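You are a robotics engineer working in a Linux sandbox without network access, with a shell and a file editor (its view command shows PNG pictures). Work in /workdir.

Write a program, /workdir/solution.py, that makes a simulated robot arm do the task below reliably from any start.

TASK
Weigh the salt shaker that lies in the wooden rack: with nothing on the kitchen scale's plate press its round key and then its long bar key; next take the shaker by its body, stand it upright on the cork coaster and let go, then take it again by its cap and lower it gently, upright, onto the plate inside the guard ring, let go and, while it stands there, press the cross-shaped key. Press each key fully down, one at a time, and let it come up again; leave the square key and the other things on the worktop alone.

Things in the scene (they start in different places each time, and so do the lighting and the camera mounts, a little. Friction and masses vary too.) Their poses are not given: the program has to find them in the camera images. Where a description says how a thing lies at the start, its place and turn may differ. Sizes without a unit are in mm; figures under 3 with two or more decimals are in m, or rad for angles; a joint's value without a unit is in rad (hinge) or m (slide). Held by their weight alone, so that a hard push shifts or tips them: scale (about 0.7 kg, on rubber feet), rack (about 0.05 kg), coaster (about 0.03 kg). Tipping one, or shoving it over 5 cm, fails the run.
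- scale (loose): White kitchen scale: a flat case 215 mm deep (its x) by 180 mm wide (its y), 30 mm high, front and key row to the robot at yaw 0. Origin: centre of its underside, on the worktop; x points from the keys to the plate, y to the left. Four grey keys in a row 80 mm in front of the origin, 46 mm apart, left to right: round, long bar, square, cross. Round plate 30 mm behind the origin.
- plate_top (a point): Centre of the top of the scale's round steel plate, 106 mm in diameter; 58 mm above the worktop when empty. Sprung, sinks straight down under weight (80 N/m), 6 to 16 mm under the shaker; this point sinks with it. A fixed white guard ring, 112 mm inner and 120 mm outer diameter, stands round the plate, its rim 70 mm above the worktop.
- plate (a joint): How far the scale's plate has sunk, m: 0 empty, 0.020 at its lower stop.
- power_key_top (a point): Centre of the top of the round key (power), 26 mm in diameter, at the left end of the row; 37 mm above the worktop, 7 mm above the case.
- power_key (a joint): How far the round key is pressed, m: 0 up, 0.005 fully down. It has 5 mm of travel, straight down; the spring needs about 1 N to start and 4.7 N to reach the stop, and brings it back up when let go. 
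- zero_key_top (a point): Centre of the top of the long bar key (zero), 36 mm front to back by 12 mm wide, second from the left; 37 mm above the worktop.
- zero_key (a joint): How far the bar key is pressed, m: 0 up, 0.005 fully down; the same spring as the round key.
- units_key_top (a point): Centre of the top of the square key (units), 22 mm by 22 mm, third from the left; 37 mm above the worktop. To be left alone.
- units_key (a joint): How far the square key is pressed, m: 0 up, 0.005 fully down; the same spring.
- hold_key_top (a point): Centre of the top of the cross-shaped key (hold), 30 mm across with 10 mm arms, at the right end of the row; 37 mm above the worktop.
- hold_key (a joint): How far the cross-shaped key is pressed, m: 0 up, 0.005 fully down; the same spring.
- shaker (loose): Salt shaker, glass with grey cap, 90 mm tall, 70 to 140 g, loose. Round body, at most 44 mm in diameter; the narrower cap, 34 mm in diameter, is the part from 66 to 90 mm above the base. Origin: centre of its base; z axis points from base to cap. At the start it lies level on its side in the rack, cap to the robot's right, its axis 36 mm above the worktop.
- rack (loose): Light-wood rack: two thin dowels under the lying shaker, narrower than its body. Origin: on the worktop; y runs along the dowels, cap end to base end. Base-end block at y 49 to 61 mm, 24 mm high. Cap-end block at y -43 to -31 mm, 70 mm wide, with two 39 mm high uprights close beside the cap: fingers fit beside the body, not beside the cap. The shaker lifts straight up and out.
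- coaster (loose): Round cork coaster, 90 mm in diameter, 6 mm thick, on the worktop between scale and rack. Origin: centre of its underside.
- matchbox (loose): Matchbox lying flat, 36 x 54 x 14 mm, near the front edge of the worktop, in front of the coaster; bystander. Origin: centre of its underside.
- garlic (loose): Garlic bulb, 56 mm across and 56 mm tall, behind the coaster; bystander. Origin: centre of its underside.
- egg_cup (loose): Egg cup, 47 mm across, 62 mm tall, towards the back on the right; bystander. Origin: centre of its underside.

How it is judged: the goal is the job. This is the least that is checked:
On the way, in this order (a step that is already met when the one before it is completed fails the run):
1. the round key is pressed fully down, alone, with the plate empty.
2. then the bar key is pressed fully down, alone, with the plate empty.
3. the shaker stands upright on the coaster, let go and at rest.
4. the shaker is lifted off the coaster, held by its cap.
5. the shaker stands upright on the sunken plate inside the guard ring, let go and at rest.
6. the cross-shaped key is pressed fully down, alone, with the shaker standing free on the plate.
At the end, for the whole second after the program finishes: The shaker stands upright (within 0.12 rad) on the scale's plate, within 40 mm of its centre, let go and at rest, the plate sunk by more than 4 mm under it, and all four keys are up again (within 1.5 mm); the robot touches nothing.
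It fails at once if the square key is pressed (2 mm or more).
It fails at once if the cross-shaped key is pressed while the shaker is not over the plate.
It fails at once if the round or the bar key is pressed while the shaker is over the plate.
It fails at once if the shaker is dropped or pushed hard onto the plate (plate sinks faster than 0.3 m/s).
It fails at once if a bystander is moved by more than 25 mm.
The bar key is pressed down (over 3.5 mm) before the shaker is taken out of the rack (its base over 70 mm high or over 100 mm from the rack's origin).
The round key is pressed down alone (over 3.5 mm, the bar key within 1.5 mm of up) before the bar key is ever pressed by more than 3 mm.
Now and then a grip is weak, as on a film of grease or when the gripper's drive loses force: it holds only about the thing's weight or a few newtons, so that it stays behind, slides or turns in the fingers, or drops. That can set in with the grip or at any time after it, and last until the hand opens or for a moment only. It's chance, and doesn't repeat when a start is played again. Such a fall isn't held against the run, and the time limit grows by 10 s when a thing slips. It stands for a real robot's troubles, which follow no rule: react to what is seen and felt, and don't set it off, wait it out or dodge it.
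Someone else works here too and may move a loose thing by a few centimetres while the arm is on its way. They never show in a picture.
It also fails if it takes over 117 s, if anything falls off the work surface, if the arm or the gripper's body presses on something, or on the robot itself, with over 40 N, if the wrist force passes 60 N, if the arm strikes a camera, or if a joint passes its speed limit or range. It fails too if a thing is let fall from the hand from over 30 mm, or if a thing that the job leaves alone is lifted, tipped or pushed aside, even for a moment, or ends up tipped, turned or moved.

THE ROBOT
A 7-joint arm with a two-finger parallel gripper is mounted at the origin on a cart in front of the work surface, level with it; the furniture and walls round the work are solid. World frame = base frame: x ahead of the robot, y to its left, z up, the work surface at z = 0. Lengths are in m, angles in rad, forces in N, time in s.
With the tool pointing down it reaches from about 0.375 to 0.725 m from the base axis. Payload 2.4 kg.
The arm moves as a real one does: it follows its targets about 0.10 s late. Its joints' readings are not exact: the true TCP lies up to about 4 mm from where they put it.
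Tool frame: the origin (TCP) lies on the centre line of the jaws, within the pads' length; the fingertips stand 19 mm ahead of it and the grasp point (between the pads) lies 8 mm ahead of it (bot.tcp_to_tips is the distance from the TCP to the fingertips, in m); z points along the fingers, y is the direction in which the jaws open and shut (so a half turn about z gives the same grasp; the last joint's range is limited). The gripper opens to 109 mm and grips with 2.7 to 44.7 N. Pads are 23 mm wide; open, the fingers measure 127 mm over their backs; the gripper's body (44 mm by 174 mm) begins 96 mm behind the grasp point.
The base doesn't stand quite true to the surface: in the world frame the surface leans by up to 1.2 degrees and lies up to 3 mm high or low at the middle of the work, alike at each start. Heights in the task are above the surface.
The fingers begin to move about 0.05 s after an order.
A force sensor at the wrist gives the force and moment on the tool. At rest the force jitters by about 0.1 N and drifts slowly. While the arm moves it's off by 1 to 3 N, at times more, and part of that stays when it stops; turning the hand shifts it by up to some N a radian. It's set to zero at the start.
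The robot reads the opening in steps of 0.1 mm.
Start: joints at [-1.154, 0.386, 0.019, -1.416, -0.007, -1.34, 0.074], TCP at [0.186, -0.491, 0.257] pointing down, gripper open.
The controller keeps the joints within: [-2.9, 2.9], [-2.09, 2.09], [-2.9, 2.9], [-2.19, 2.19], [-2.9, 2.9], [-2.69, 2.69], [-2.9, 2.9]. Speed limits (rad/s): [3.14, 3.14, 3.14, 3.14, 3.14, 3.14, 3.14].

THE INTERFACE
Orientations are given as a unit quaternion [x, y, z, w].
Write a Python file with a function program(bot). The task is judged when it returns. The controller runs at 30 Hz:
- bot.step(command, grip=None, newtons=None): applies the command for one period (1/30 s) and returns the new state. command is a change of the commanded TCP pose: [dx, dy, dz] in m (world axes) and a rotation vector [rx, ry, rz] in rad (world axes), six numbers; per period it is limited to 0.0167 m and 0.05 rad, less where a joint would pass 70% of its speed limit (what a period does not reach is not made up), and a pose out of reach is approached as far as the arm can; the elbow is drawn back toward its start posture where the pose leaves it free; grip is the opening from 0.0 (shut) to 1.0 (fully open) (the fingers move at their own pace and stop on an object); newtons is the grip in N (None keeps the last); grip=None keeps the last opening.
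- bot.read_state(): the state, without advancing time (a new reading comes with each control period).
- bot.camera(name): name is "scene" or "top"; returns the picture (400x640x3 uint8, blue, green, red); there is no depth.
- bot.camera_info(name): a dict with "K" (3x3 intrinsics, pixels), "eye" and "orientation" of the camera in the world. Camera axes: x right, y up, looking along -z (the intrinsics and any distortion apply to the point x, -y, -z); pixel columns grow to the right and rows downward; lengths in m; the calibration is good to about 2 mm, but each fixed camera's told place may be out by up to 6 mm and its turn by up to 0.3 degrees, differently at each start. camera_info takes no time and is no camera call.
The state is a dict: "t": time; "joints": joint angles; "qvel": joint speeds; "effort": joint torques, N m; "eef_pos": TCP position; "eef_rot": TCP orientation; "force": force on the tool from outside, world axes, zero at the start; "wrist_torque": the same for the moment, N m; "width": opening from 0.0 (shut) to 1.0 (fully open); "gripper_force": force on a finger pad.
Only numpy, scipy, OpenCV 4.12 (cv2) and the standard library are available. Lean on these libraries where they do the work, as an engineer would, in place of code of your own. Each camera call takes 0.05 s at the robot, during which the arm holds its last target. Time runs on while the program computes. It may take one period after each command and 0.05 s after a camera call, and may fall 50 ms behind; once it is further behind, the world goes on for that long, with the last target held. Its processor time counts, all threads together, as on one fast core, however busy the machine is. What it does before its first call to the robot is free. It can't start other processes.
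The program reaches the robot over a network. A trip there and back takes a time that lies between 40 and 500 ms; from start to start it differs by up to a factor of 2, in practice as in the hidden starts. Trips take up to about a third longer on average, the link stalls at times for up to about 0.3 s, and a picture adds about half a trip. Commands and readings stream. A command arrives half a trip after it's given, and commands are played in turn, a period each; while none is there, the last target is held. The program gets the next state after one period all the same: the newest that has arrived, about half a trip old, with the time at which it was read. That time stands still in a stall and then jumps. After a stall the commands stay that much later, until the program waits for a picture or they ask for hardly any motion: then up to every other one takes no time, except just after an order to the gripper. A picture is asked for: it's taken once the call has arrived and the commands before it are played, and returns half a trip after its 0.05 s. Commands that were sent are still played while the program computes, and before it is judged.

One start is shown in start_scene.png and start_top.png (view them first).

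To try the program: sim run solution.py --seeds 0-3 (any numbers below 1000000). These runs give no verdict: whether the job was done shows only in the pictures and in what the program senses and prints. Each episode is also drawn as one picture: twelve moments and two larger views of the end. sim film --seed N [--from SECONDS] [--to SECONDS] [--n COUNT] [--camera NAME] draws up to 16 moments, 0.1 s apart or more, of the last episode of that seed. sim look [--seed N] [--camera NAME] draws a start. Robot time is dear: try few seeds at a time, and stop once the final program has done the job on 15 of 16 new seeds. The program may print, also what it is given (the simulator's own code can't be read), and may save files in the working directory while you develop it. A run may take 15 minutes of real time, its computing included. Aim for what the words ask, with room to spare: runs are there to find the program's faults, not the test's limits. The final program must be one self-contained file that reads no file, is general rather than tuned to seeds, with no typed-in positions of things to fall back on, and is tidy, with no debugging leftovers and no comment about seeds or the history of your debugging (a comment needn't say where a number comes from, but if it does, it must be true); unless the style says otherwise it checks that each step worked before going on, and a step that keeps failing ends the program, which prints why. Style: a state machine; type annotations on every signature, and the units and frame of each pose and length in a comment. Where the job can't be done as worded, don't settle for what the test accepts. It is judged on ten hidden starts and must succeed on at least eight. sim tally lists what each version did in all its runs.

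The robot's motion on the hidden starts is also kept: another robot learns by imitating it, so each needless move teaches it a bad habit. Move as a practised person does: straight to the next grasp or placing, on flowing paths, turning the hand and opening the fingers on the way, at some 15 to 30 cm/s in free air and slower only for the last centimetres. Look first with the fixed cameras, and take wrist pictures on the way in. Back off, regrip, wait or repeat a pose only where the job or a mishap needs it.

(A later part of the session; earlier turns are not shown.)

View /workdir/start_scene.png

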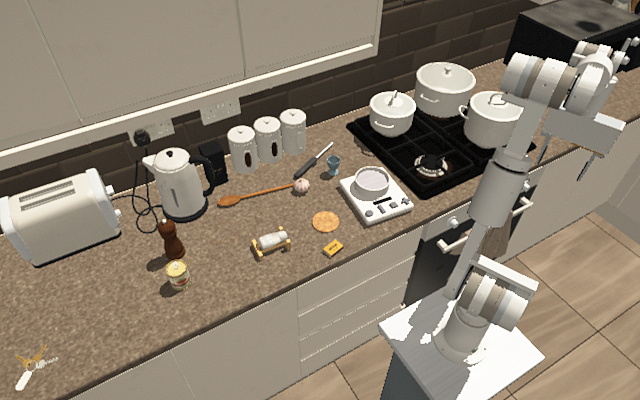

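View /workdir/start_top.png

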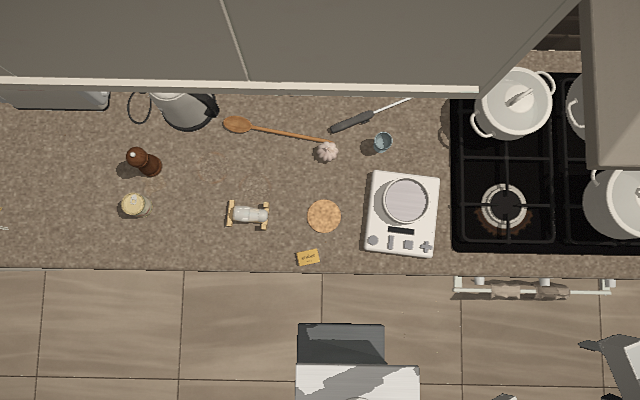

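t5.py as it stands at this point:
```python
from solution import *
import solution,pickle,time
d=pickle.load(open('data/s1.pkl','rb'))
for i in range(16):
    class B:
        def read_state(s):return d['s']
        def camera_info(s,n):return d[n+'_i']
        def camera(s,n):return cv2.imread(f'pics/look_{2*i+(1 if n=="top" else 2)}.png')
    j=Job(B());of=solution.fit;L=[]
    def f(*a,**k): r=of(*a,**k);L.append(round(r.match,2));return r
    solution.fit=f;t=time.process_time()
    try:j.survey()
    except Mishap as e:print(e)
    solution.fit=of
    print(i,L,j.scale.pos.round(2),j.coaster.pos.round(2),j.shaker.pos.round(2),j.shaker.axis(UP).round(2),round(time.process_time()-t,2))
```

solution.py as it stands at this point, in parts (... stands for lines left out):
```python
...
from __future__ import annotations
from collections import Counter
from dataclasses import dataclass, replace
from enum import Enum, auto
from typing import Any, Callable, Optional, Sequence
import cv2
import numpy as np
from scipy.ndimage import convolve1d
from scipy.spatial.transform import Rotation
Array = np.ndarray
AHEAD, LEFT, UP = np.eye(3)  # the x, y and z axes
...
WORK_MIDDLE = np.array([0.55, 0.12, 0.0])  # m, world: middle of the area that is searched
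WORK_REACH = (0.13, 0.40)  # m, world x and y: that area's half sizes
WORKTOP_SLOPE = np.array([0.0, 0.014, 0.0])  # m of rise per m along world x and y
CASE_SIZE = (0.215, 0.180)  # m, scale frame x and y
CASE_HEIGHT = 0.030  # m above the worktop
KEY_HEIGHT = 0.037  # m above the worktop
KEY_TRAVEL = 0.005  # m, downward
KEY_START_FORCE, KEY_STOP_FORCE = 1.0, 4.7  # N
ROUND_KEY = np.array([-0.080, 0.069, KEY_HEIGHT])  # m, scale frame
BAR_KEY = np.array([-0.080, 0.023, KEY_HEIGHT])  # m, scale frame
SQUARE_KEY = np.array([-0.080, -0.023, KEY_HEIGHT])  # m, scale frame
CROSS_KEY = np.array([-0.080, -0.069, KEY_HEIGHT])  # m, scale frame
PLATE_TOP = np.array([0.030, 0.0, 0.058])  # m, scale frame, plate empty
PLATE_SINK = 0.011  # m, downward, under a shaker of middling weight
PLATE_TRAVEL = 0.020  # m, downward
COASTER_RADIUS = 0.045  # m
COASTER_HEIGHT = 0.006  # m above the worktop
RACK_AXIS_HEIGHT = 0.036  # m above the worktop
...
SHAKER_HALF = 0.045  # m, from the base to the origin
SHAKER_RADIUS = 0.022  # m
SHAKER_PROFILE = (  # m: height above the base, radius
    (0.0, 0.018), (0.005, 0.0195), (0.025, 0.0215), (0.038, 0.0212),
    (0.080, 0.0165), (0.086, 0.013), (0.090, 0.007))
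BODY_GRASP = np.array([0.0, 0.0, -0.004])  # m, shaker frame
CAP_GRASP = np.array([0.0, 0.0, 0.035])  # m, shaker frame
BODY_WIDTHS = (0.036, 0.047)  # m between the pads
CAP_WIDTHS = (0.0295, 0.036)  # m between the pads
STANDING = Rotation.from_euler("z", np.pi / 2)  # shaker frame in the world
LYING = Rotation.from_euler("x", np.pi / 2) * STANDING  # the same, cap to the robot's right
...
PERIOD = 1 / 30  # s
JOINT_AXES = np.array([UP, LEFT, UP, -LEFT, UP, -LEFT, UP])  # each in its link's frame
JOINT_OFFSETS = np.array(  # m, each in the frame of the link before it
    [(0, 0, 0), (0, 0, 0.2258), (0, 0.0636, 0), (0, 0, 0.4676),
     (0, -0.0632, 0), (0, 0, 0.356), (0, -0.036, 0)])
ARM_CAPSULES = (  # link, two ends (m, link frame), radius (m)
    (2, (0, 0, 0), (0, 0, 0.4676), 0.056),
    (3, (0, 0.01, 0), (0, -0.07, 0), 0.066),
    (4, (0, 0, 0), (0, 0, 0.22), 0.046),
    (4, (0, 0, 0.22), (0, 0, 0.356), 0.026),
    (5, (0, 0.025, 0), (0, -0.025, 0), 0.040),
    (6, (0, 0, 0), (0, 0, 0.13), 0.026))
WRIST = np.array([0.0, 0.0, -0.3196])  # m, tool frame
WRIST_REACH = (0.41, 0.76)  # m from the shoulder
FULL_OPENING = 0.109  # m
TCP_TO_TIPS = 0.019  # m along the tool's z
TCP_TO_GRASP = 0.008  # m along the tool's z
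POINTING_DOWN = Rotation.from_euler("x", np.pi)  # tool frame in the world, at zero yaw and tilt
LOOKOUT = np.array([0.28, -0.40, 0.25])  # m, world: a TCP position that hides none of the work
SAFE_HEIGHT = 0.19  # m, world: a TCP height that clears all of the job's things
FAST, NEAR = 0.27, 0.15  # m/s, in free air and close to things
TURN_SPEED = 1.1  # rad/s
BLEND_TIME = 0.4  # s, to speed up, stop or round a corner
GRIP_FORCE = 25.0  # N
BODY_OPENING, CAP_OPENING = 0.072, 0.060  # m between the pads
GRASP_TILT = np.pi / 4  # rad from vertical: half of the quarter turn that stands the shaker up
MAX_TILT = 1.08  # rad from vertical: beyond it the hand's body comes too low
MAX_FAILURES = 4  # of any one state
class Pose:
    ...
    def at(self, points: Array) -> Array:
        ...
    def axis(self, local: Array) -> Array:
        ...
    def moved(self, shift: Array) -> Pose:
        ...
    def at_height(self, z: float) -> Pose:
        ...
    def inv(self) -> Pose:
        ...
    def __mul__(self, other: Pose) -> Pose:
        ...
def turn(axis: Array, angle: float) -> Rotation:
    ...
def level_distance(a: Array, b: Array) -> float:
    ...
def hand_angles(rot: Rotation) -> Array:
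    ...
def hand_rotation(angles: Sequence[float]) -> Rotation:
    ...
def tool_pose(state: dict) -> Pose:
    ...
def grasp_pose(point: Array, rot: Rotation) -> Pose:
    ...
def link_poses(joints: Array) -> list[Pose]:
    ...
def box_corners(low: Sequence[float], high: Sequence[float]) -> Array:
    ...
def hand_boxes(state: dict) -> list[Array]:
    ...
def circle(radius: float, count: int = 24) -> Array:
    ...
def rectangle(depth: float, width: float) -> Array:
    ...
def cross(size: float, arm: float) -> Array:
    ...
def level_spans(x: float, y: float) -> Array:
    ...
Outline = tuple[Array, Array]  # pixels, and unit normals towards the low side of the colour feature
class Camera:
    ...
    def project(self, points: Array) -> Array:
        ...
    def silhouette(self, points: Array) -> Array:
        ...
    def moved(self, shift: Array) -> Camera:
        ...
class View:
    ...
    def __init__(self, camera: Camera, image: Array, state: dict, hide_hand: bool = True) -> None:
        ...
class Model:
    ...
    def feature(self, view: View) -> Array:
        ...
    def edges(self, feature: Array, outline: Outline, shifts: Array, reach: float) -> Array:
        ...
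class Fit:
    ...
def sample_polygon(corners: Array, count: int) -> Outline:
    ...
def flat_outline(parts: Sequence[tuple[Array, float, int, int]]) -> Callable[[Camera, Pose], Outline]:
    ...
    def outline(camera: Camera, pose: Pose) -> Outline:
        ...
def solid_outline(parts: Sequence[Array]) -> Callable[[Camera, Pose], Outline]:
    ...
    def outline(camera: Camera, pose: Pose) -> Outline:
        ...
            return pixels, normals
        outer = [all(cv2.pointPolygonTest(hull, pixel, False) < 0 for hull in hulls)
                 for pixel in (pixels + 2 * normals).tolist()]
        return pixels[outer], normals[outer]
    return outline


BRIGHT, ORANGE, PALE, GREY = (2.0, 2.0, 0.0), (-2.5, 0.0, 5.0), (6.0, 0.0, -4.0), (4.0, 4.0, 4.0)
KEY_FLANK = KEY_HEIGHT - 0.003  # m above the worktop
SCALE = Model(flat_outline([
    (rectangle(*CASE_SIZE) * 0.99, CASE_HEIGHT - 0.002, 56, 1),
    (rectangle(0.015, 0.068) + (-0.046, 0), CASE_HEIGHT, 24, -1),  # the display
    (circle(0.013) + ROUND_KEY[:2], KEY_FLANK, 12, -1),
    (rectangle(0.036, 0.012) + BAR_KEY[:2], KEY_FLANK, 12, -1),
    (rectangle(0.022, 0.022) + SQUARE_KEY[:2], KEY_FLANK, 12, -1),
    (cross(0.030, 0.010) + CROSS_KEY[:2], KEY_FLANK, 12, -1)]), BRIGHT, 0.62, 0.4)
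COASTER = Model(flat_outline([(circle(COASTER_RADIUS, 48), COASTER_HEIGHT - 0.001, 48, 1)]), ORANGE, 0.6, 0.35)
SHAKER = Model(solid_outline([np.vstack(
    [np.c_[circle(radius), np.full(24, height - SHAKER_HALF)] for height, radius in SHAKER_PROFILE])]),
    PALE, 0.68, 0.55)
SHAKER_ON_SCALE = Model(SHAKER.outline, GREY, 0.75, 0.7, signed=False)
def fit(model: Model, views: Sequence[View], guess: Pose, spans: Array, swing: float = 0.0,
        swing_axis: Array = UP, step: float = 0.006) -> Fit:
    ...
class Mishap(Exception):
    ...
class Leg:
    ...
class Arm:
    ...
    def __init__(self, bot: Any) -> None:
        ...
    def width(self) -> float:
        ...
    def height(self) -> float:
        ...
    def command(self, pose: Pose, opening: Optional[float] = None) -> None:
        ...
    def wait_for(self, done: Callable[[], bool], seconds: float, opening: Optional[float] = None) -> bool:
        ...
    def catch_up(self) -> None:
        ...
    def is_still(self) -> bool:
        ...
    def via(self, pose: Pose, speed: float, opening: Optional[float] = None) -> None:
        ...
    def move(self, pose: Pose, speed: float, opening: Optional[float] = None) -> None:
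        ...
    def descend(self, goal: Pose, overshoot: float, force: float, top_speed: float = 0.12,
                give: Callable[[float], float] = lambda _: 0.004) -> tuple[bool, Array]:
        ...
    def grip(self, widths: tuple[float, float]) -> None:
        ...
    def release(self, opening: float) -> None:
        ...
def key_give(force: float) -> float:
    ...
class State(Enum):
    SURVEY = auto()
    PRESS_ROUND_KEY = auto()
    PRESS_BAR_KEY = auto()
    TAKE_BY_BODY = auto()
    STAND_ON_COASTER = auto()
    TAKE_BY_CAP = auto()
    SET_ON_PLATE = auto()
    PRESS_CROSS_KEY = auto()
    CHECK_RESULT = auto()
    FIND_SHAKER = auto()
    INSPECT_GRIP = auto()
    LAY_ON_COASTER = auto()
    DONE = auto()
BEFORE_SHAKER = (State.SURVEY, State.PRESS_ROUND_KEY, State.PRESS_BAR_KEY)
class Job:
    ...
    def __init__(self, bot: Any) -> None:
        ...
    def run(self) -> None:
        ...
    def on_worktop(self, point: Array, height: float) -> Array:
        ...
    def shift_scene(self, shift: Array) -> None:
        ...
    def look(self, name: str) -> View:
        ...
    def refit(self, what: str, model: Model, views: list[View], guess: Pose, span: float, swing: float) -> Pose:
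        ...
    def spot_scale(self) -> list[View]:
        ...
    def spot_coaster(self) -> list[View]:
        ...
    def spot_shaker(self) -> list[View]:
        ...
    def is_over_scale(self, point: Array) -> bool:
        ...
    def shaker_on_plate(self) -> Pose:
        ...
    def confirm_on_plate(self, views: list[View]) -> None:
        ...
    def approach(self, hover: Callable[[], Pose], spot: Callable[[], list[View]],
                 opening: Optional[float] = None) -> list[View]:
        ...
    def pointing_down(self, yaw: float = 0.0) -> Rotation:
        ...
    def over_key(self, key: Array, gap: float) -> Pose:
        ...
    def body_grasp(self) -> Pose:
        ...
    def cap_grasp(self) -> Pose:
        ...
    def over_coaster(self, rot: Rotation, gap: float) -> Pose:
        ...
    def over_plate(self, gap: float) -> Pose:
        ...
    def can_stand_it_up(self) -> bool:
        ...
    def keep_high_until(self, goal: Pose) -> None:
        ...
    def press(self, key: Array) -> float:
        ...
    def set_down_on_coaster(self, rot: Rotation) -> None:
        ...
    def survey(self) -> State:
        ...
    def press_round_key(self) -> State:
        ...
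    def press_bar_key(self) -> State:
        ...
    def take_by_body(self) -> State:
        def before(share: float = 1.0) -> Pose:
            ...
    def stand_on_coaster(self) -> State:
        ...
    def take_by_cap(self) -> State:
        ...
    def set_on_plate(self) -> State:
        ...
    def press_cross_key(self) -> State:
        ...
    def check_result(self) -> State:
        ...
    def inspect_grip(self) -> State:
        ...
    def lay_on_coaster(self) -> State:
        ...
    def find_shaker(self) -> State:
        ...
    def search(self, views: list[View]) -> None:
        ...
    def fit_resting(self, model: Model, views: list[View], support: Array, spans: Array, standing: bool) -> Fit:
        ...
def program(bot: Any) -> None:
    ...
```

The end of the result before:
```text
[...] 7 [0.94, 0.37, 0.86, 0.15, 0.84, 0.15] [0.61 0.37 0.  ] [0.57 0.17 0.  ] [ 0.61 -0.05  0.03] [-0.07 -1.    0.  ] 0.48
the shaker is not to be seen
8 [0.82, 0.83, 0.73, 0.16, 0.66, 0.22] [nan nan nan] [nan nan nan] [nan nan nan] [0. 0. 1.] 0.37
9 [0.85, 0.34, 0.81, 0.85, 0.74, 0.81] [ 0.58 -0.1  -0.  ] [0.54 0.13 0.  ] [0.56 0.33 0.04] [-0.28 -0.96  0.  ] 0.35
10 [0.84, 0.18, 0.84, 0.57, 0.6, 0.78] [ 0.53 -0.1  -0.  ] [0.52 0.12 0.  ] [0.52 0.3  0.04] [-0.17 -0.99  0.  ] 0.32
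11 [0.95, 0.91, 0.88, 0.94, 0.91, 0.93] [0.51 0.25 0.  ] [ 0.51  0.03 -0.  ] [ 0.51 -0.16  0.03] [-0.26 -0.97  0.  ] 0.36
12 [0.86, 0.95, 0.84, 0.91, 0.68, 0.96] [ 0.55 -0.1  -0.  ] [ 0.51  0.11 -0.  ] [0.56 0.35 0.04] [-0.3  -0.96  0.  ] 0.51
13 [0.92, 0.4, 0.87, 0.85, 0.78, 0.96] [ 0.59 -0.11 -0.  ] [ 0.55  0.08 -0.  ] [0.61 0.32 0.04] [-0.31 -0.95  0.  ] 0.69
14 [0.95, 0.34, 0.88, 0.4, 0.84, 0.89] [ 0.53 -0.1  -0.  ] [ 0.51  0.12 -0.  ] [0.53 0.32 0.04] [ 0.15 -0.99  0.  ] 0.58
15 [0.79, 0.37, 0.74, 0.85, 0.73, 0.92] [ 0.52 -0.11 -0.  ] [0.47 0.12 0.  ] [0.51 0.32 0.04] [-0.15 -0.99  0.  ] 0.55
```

```bash
cd /workdir; for s in $(seq 16 47); do sim look --seed $s --camera top >/dev/null; done; cat > t6.py <<'E'
from solution import *
import pickle
np.set_printoptions(precision=2,suppress=True,linewidth=200)
d=pickle.load(open('data/s1.pkl','rb'));i=d['top_i'];c=Camera(i['K'],Pose(i['eye'],Rotation.from_quat(i['orientation'])))
ids=[2*i+1 for i in range(16)]+list(range(33,65))
for nm,M,z,r,sw,W in(('sh',SHAKER,.036,LYING,.6,[(6,0,-4),(9,0,-6),(8,0,-4),(6,0,-2),(10,0,-8),(6,3,-6)]),('co',COASTER,0,LYING*LYING.inv(),0,[(-2.5,0,5),(-4,0,7),(-5,0,7)])):
  for w in W:
    m=replace(M,weights=w);T=[];F=[]
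    for k in ids:
        v=View(c,cv2.imread(f'pics/look_{k}.png'),d['s']);g=Pose(WORK_MIDDLE+UP*z,r)
        f=fit(m,[v],g,level_spans(*WORK_REACH),sw,step=.009);T.append(f.match)
        u=c.project(f.pose.pos).astype(int);v.colour[u[1]-20:u[1]+20,u[0]-22:u[0]+22]=np.nan
        f=fit(m,[v],g,level_spans(*WORK_REACH),sw,step=.009);F.append(f.match*f.seen)
    T=np.array(T);F=np.array(F);print(nm,w,np.sort(T)[[0,1,2,5,24]],np.sort(F)[[24,-3,-2,-1]],np.sort(T-F)[:3])
E
python3 t6.py
```

```text
sh (6, 0, -4) [0.6  0.61 0.61 0.68 0.78] [0.49 0.53 0.54 0.55] [0.08 0.14 0.15]
sh (9, 0, -6) [0.72 0.73 0.74 0.79 0.88] [0.53 0.57 0.6  0.61] [0.18 0.22 0.22]
sh (8, 0, -4) [0.69 0.74 0.74 0.75 0.85] [0.52 0.58 0.61 0.62] [0.2  0.22 0.22]
sh (6, 0, -2) [0.65 0.67 0.7  0.72 0.83] [0.51 0.58 0.6  0.61] [0.14 0.17 0.19]
sh (10, 0, -8) [0.73 0.74 0.79 0.82 0.9 ] [0.52 0.57 0.58 0.58] [0.22 0.23 0.25]
sh (6, 3, -6) [0.67 0.71 0.71 0.73 0.84] [0.52 0.56 0.59 0.6 ] [0.19 0.2  0.21]
co (-2.5, 0, 5) [0.65 0.65 0.73 0.78 0.84] [0.26 0.38 0.39 0.42] [0.32 0.38 0.44]
co (-4, 0, 7) [0.76 0.76 0.84 0.88 0.93] [0.29 0.4  0.44 0.49] [0.35 0.44 0.45]
co (-5, 0, 7) [0.68 0.69 0.78 0.84 0.92] [0.26 0.41 0.44 0.45] [0.28 0.42 0.43]
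```

```bash
cd /workdir; sed -i 's/(-2.5, 0.0, 5.0), (6.0, 0.0, -4.0)/(-4.0, 0.0, 7.0), (12.0, 0.0, -9.5)/' solution.py; sed -i 's/\[(6,0,-4).*(6,3,-6)\]/[(12,0,-9.5),(14,0,-11)]/' t6.py; python3 t6.py | head -2; cat solution.py rec.py > dev.py; sim run dev.py --seeds 2-5
```

```text
sh (12, 0, -9.5) [0.72 0.76 0.78 0.84 0.93] [0.53 0.59 0.6  0.61] [0.21 0.24 0.25]
sh (14, 0, -11) [0.75 0.78 0.8  0.86 0.95] [0.55 0.62 0.63 0.63] [0.22 0.23 0.24]
seed 2: ran (31.93 s, 0.08 s of it while the program computed)
  peaks (forces smoothed over 0.04 s; joint_speed as a share of its limit): {'wrist_N': 17.22, 'joint_speed': 0.4}; upsets: ['scale was moved 19 mm at 3.8 s']
  printed:
    [0.0 survey] w109.0 scale1 m0.92 s1.00 d[0,199,3] r0.19 | scale1 m0.93 s1.00 d[-11,7,0] r0.00 | coaster1 m0.94 s1.00 d[-18,0,0] r0.00 | coaster1 m0.99 s1.00 d[-11,8,0] r0.00 | shaker1 m0.94 s1.00 d[14,-208,-3] r0.32 | shaker1 m1.00 s1.00 d[-12,10,0] r0.01
    [0.5 press_round_key] w0.5 scale1 m0.87 s0.79 d[16,-11,0] r0.02 | scale1 m0.89 s0.87 d[2,3,0] r0.02 | desc True at[493.2, 403.2, 55.6] dz-7.3 F7.5 n51
    [7.3 press_bar_key] w0.5 scale1 m0.92 s0.73 d[-2,-1,0] r0.01 | desc True at[487.7, 350.3, 55.0] dz-7.9 F7.0 n50
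    [10.2 take_by_body] w41.8 hand1 m0.94 s0.95 d[-3,4,0] r0.00 | shaker1 m0.94 s1.00 d[0,1,0] r0.00
    [14.7 stand_on_coaster] w45.8 coaster1 m0.94 s0.69 d[-2,-1,0] r0.00 | shaker1 m1.00 s0.58 d[6,-6,0] r0.00 | desc True at[528.5, 128.8, 42.9] dz-12.4 F4.0 n71
    [20.2 take_by_cap] w32.2 shaker1 m1.00 s0.62 d[0,4,0] r0.00
    [22.2 set_on_plate] w39.0 scale1 m0.92 s1.00 d[0,-1,0] r0.00 | desc False at[593.4, 302.9, 139.9] dz-9.3 F0.9 n49
    [26.2 press_cross_key] w0.5 scale1 m0.88 s0.88 d[0,1,0] r0.01 | onscale1 m0.90 s1.00 d[-3,20,0] r0.00 | desc True at[471.7, 256.4, 53.8] dz-7.9 F9.7 n51
    [29.5 check_result] w0.5 scale1 m0.88 s0.88 d[0,0,0] r0.00 | onscale1 m0.90 s1.00 d[-3,20,0] r0.00
    Done after 30.6 s: the shaker stands on the plate, the cross key was pressed.
    data/r65743_811.pkl
seed 3: ran (31.37 s, 0.23 s of it while the program computed)
  peaks (forces smoothed over 0.04 s; joint_speed as a share of its limit): {'wrist_N': 24.89, 'joint_speed': 0.5}; upsets: ['scale was moved 25 mm at 2.4 s']
  printed:
    [0.0 survey] w109.0 scale1 m0.90 s1.00 d[-39,-224,-3] r0.04 | scale1 m0.91 s1.00 d[4,4,0] r0.01 | coaster1 m0.95 s1.00 d[-52,-4,0] r0.00 | coaster1 m0.98 s1.00 d[4,5,0] r0.00 | shaker1 m0.90 s1.00 d[-42,193,3] r0.23 | shaker1 m1.00 s1.00 d[3,5,0] r0.01
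    [0.7 press_round_key] w0.5 scale1 m0.83 s0.78 d[-14,22,0] r0.00 | scale1 m0.86 s0.62 d[-2,2,0] r0.01 | desc True at[413.4, -13.3, 50.5] dz-6.7 F10.1 n59
    [6.5 press_bar_key] w0.5 scale1 m0.88 s0.54 d[1,-1,0] r0.00 | desc True at[415.9, -60.1, 49.9] dz-7.9 F7.8 n47
    [9.3 take_by_body] w40.5 hand1 m0.95 s0.92 d[-1,0,0] r0.00 | shaker1 m0.90 s1.00 d[1,0,0] r0.01
    [13.7 stand_on_coaster] w45.5 coaster1 m0.95 s0.67 d[0,0,0] r0.00 | shaker1 m0.99 s0.62 d[-5,-2,0] r0.01 | desc True at[501.7, 122.6, 52.3] dz-3.7 F4.3 n61
    [18.8 take_by_cap] w32.0 shaker1 m0.99 s0.65 d[0,-4,0] r0.00
    [20.9 set_on_plate] w37.8 scale1 m0.80 s0.98 d[2,-2,0] r0.02 | desc False at[529.8, -82.9, 135.5] dz-9.0 F1.1 n53
    [25.1 press_cross_key] w0.5 scale1 m0.77 s0.98 d[2,0,0] r0.01 | onscale1 m0.94 s1.00 d[0,-3,0] r0.00 | desc True at[423.5, -152.2, 48.6] dz-8.0 F8.1 n55
    [28.8 check_result] w0.5 scale1 m0.76 s0.98 d[-2,-1,0] r0.00 | onscale1 m0.94 s1.00 d[1,-2,0] r0.00
    Done after 29.9 s: the shaker stands on the plate, the cross key was pressed.
    data/r17784_762.pkl
seed 4: ran (35.63 s, 0.07 s of it while the program computed)
  peaks (forces smoothed over 0.04 s; joint_speed as a share of its limit): {'wrist_N': 15.23, 'joint_speed': 0.41}
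  printed:
    [0.0 survey] w109.0 scale1 m0.90 s1.00 d[-10,233,3] r0.00 | scale1 m0.94 s1.00 d[1,1,0] r0.00 | coaster1 m0.89 s1.00 d[3,-8,0] r0.00 | coaster1 m0.97 s1.00 d[4,-1,0] r0.00 | shaker1 m0.94 s1.00 d[11,-200,-3] r0.13 | shaker1 m0.99 s1.00 d[5,-2,0] r0.04
    [0.8 press_round_key] w0.5 scale1 m0.95 s0.82 d[-3,1,0] r0.01 | desc True at[459.4, 424.1, 56.2] dz-7.0 F8.0 n63
    [7.6 press_bar_key] w0.5 scale1 m0.93 s0.64 d[0,-1,0] r0.00 | desc True at[459.7, 375.0, 55.6] dz-8.0 F6.7 n61
    [11.0 take_by_body] w41.7 hand1 m0.94 s0.96 d[-9,-1,0] r0.00 | shaker1 m0.95 s1.00 d[0,0,0] r0.00
    [15.9 stand_on_coaster] w46.5 coaster1 m0.89 s0.67 d[1,0,0] r0.00 | shaker1 m0.99 s0.54 d[-3,3,0] r0.01 | desc True at[565.9, 113.4, 46.8] dz-8.8 F3.6 n76
    [21.7 take_by_cap] w31.9 shaker1 m0.99 s0.62 d[0,-2,0] r0.00
    [24.0 set_on_plate] w43.3 scale1 m0.93 s0.98 d[0,1,0] r0.01 | desc False at[578.3, 353.8, 140.9] dz-9.4 F1.7 n60
    [28.9 press_cross_key] w0.5 scale1 m0.88 s0.95 d[-1,1,0] r0.00 | onscale1 m0.96 s1.00 d[-3,-3,0] r0.00 | desc True at[466.5, 286.2, 54.3] dz-8.0 F7.0 n66
    [32.9 check_result] w0.5 scale1 m0.87 s0.90 d[1,-1,0] r0.00 | onscale1 m0.96 s1.00 d[0,-4,0] r0.00
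    Done after 34.2 s: the shaker stands on the plate, the cross key was pressed.
    data/r22031_874.pkl
seed 5: ran (30.97 s, 0.05 s of it while the program computed)
  peaks (forces smoothed over 0.04 s; joint_speed as a share of its limit): {'wrist_N': 24.66, 'joint_speed': 0.44}
  printed:
    [0.0 survey] w109.0 scale1 m0.88 s1.00 d[-18,-245,-3] r0.11 | scale1 m0.94 s1.00 d[7,-1,0] r0.01 | coaster1 m0.78 s1.00 d[-27,-17,0] r0.00 | coaster1 m0.86 s1.00 d[5,1,0] r0.00 | shaker1 m0.83 s1.00 d[15,199,3] r0.28 | shaker1 m0.99 s1.00 d[2,4,0] r0.01
    [0.7 press_round_key] w0.5 scale1 m0.94 s0.76 d[1,0,0] r0.00 | desc True at[464.0, -48.0, 49.7] dz-7.0 F6.8 n61
    [5.7 press_bar_key] w0.5 scale1 m0.94 s0.60 d[1,-1,0] r0.01 | desc True at[460.2, -95.0, 49.0] dz-8.0 F9.1 n52
    [8.7 take_by_body] w40.8 hand1 m0.95 s0.92 d[1,1,0] r0.00 | shaker1 m0.86 s1.00 d[-1,0,0] r0.01
    [13.0 stand_on_coaster] w45.7 coaster1 m0.82 s0.65 d[1,0,0] r0.00 | shaker1 m0.99 s0.56 d[-7,-1,0] r0.04 | desc True at[526.0, 107.8, 51.5] dz-3.9 F4.2 n57
    [18.1 take_by_cap] w31.8 shaker1 m0.96 s0.60 d[1,-3,0] r0.00
    [20.4 set_on_plate] w35.9 scale1 m0.92 s0.99 d[0,1,0] r0.02 | desc False at[564.7, -131.0, 134.5] dz-9.1 F0.6 n54
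    [24.8 press_cross_key] w0.5 scale1 m0.90 s0.98 d[-1,-1,0] r0.01 | onscale1 m0.97 s1.00 d[-5,3,0] r0.00 | desc True at[446.4, -186.5, 47.8] dz-8.0 F11.0 n55
    [28.4 check_result] w0.5 scale1 m0.90 s0.98 d[0,0,0] r0.00 | onscale1 m0.97 s1.00 d[-4,2,0] r0.00
    Done after 29.5 s: the shaker stands on the plate, the cross key was pressed.
    data/r68921_761.pkl
seed 2 drawn, picture: /workdir/pics/film_10_2.png
seed 3 drawn, picture: /workdir/pics/film_10_3.png
seed 4 drawn, picture: /workdir/pics/film_10_4.png
seed 5 drawn, picture: /workdir/pics/film_10_5.png
4 run
```

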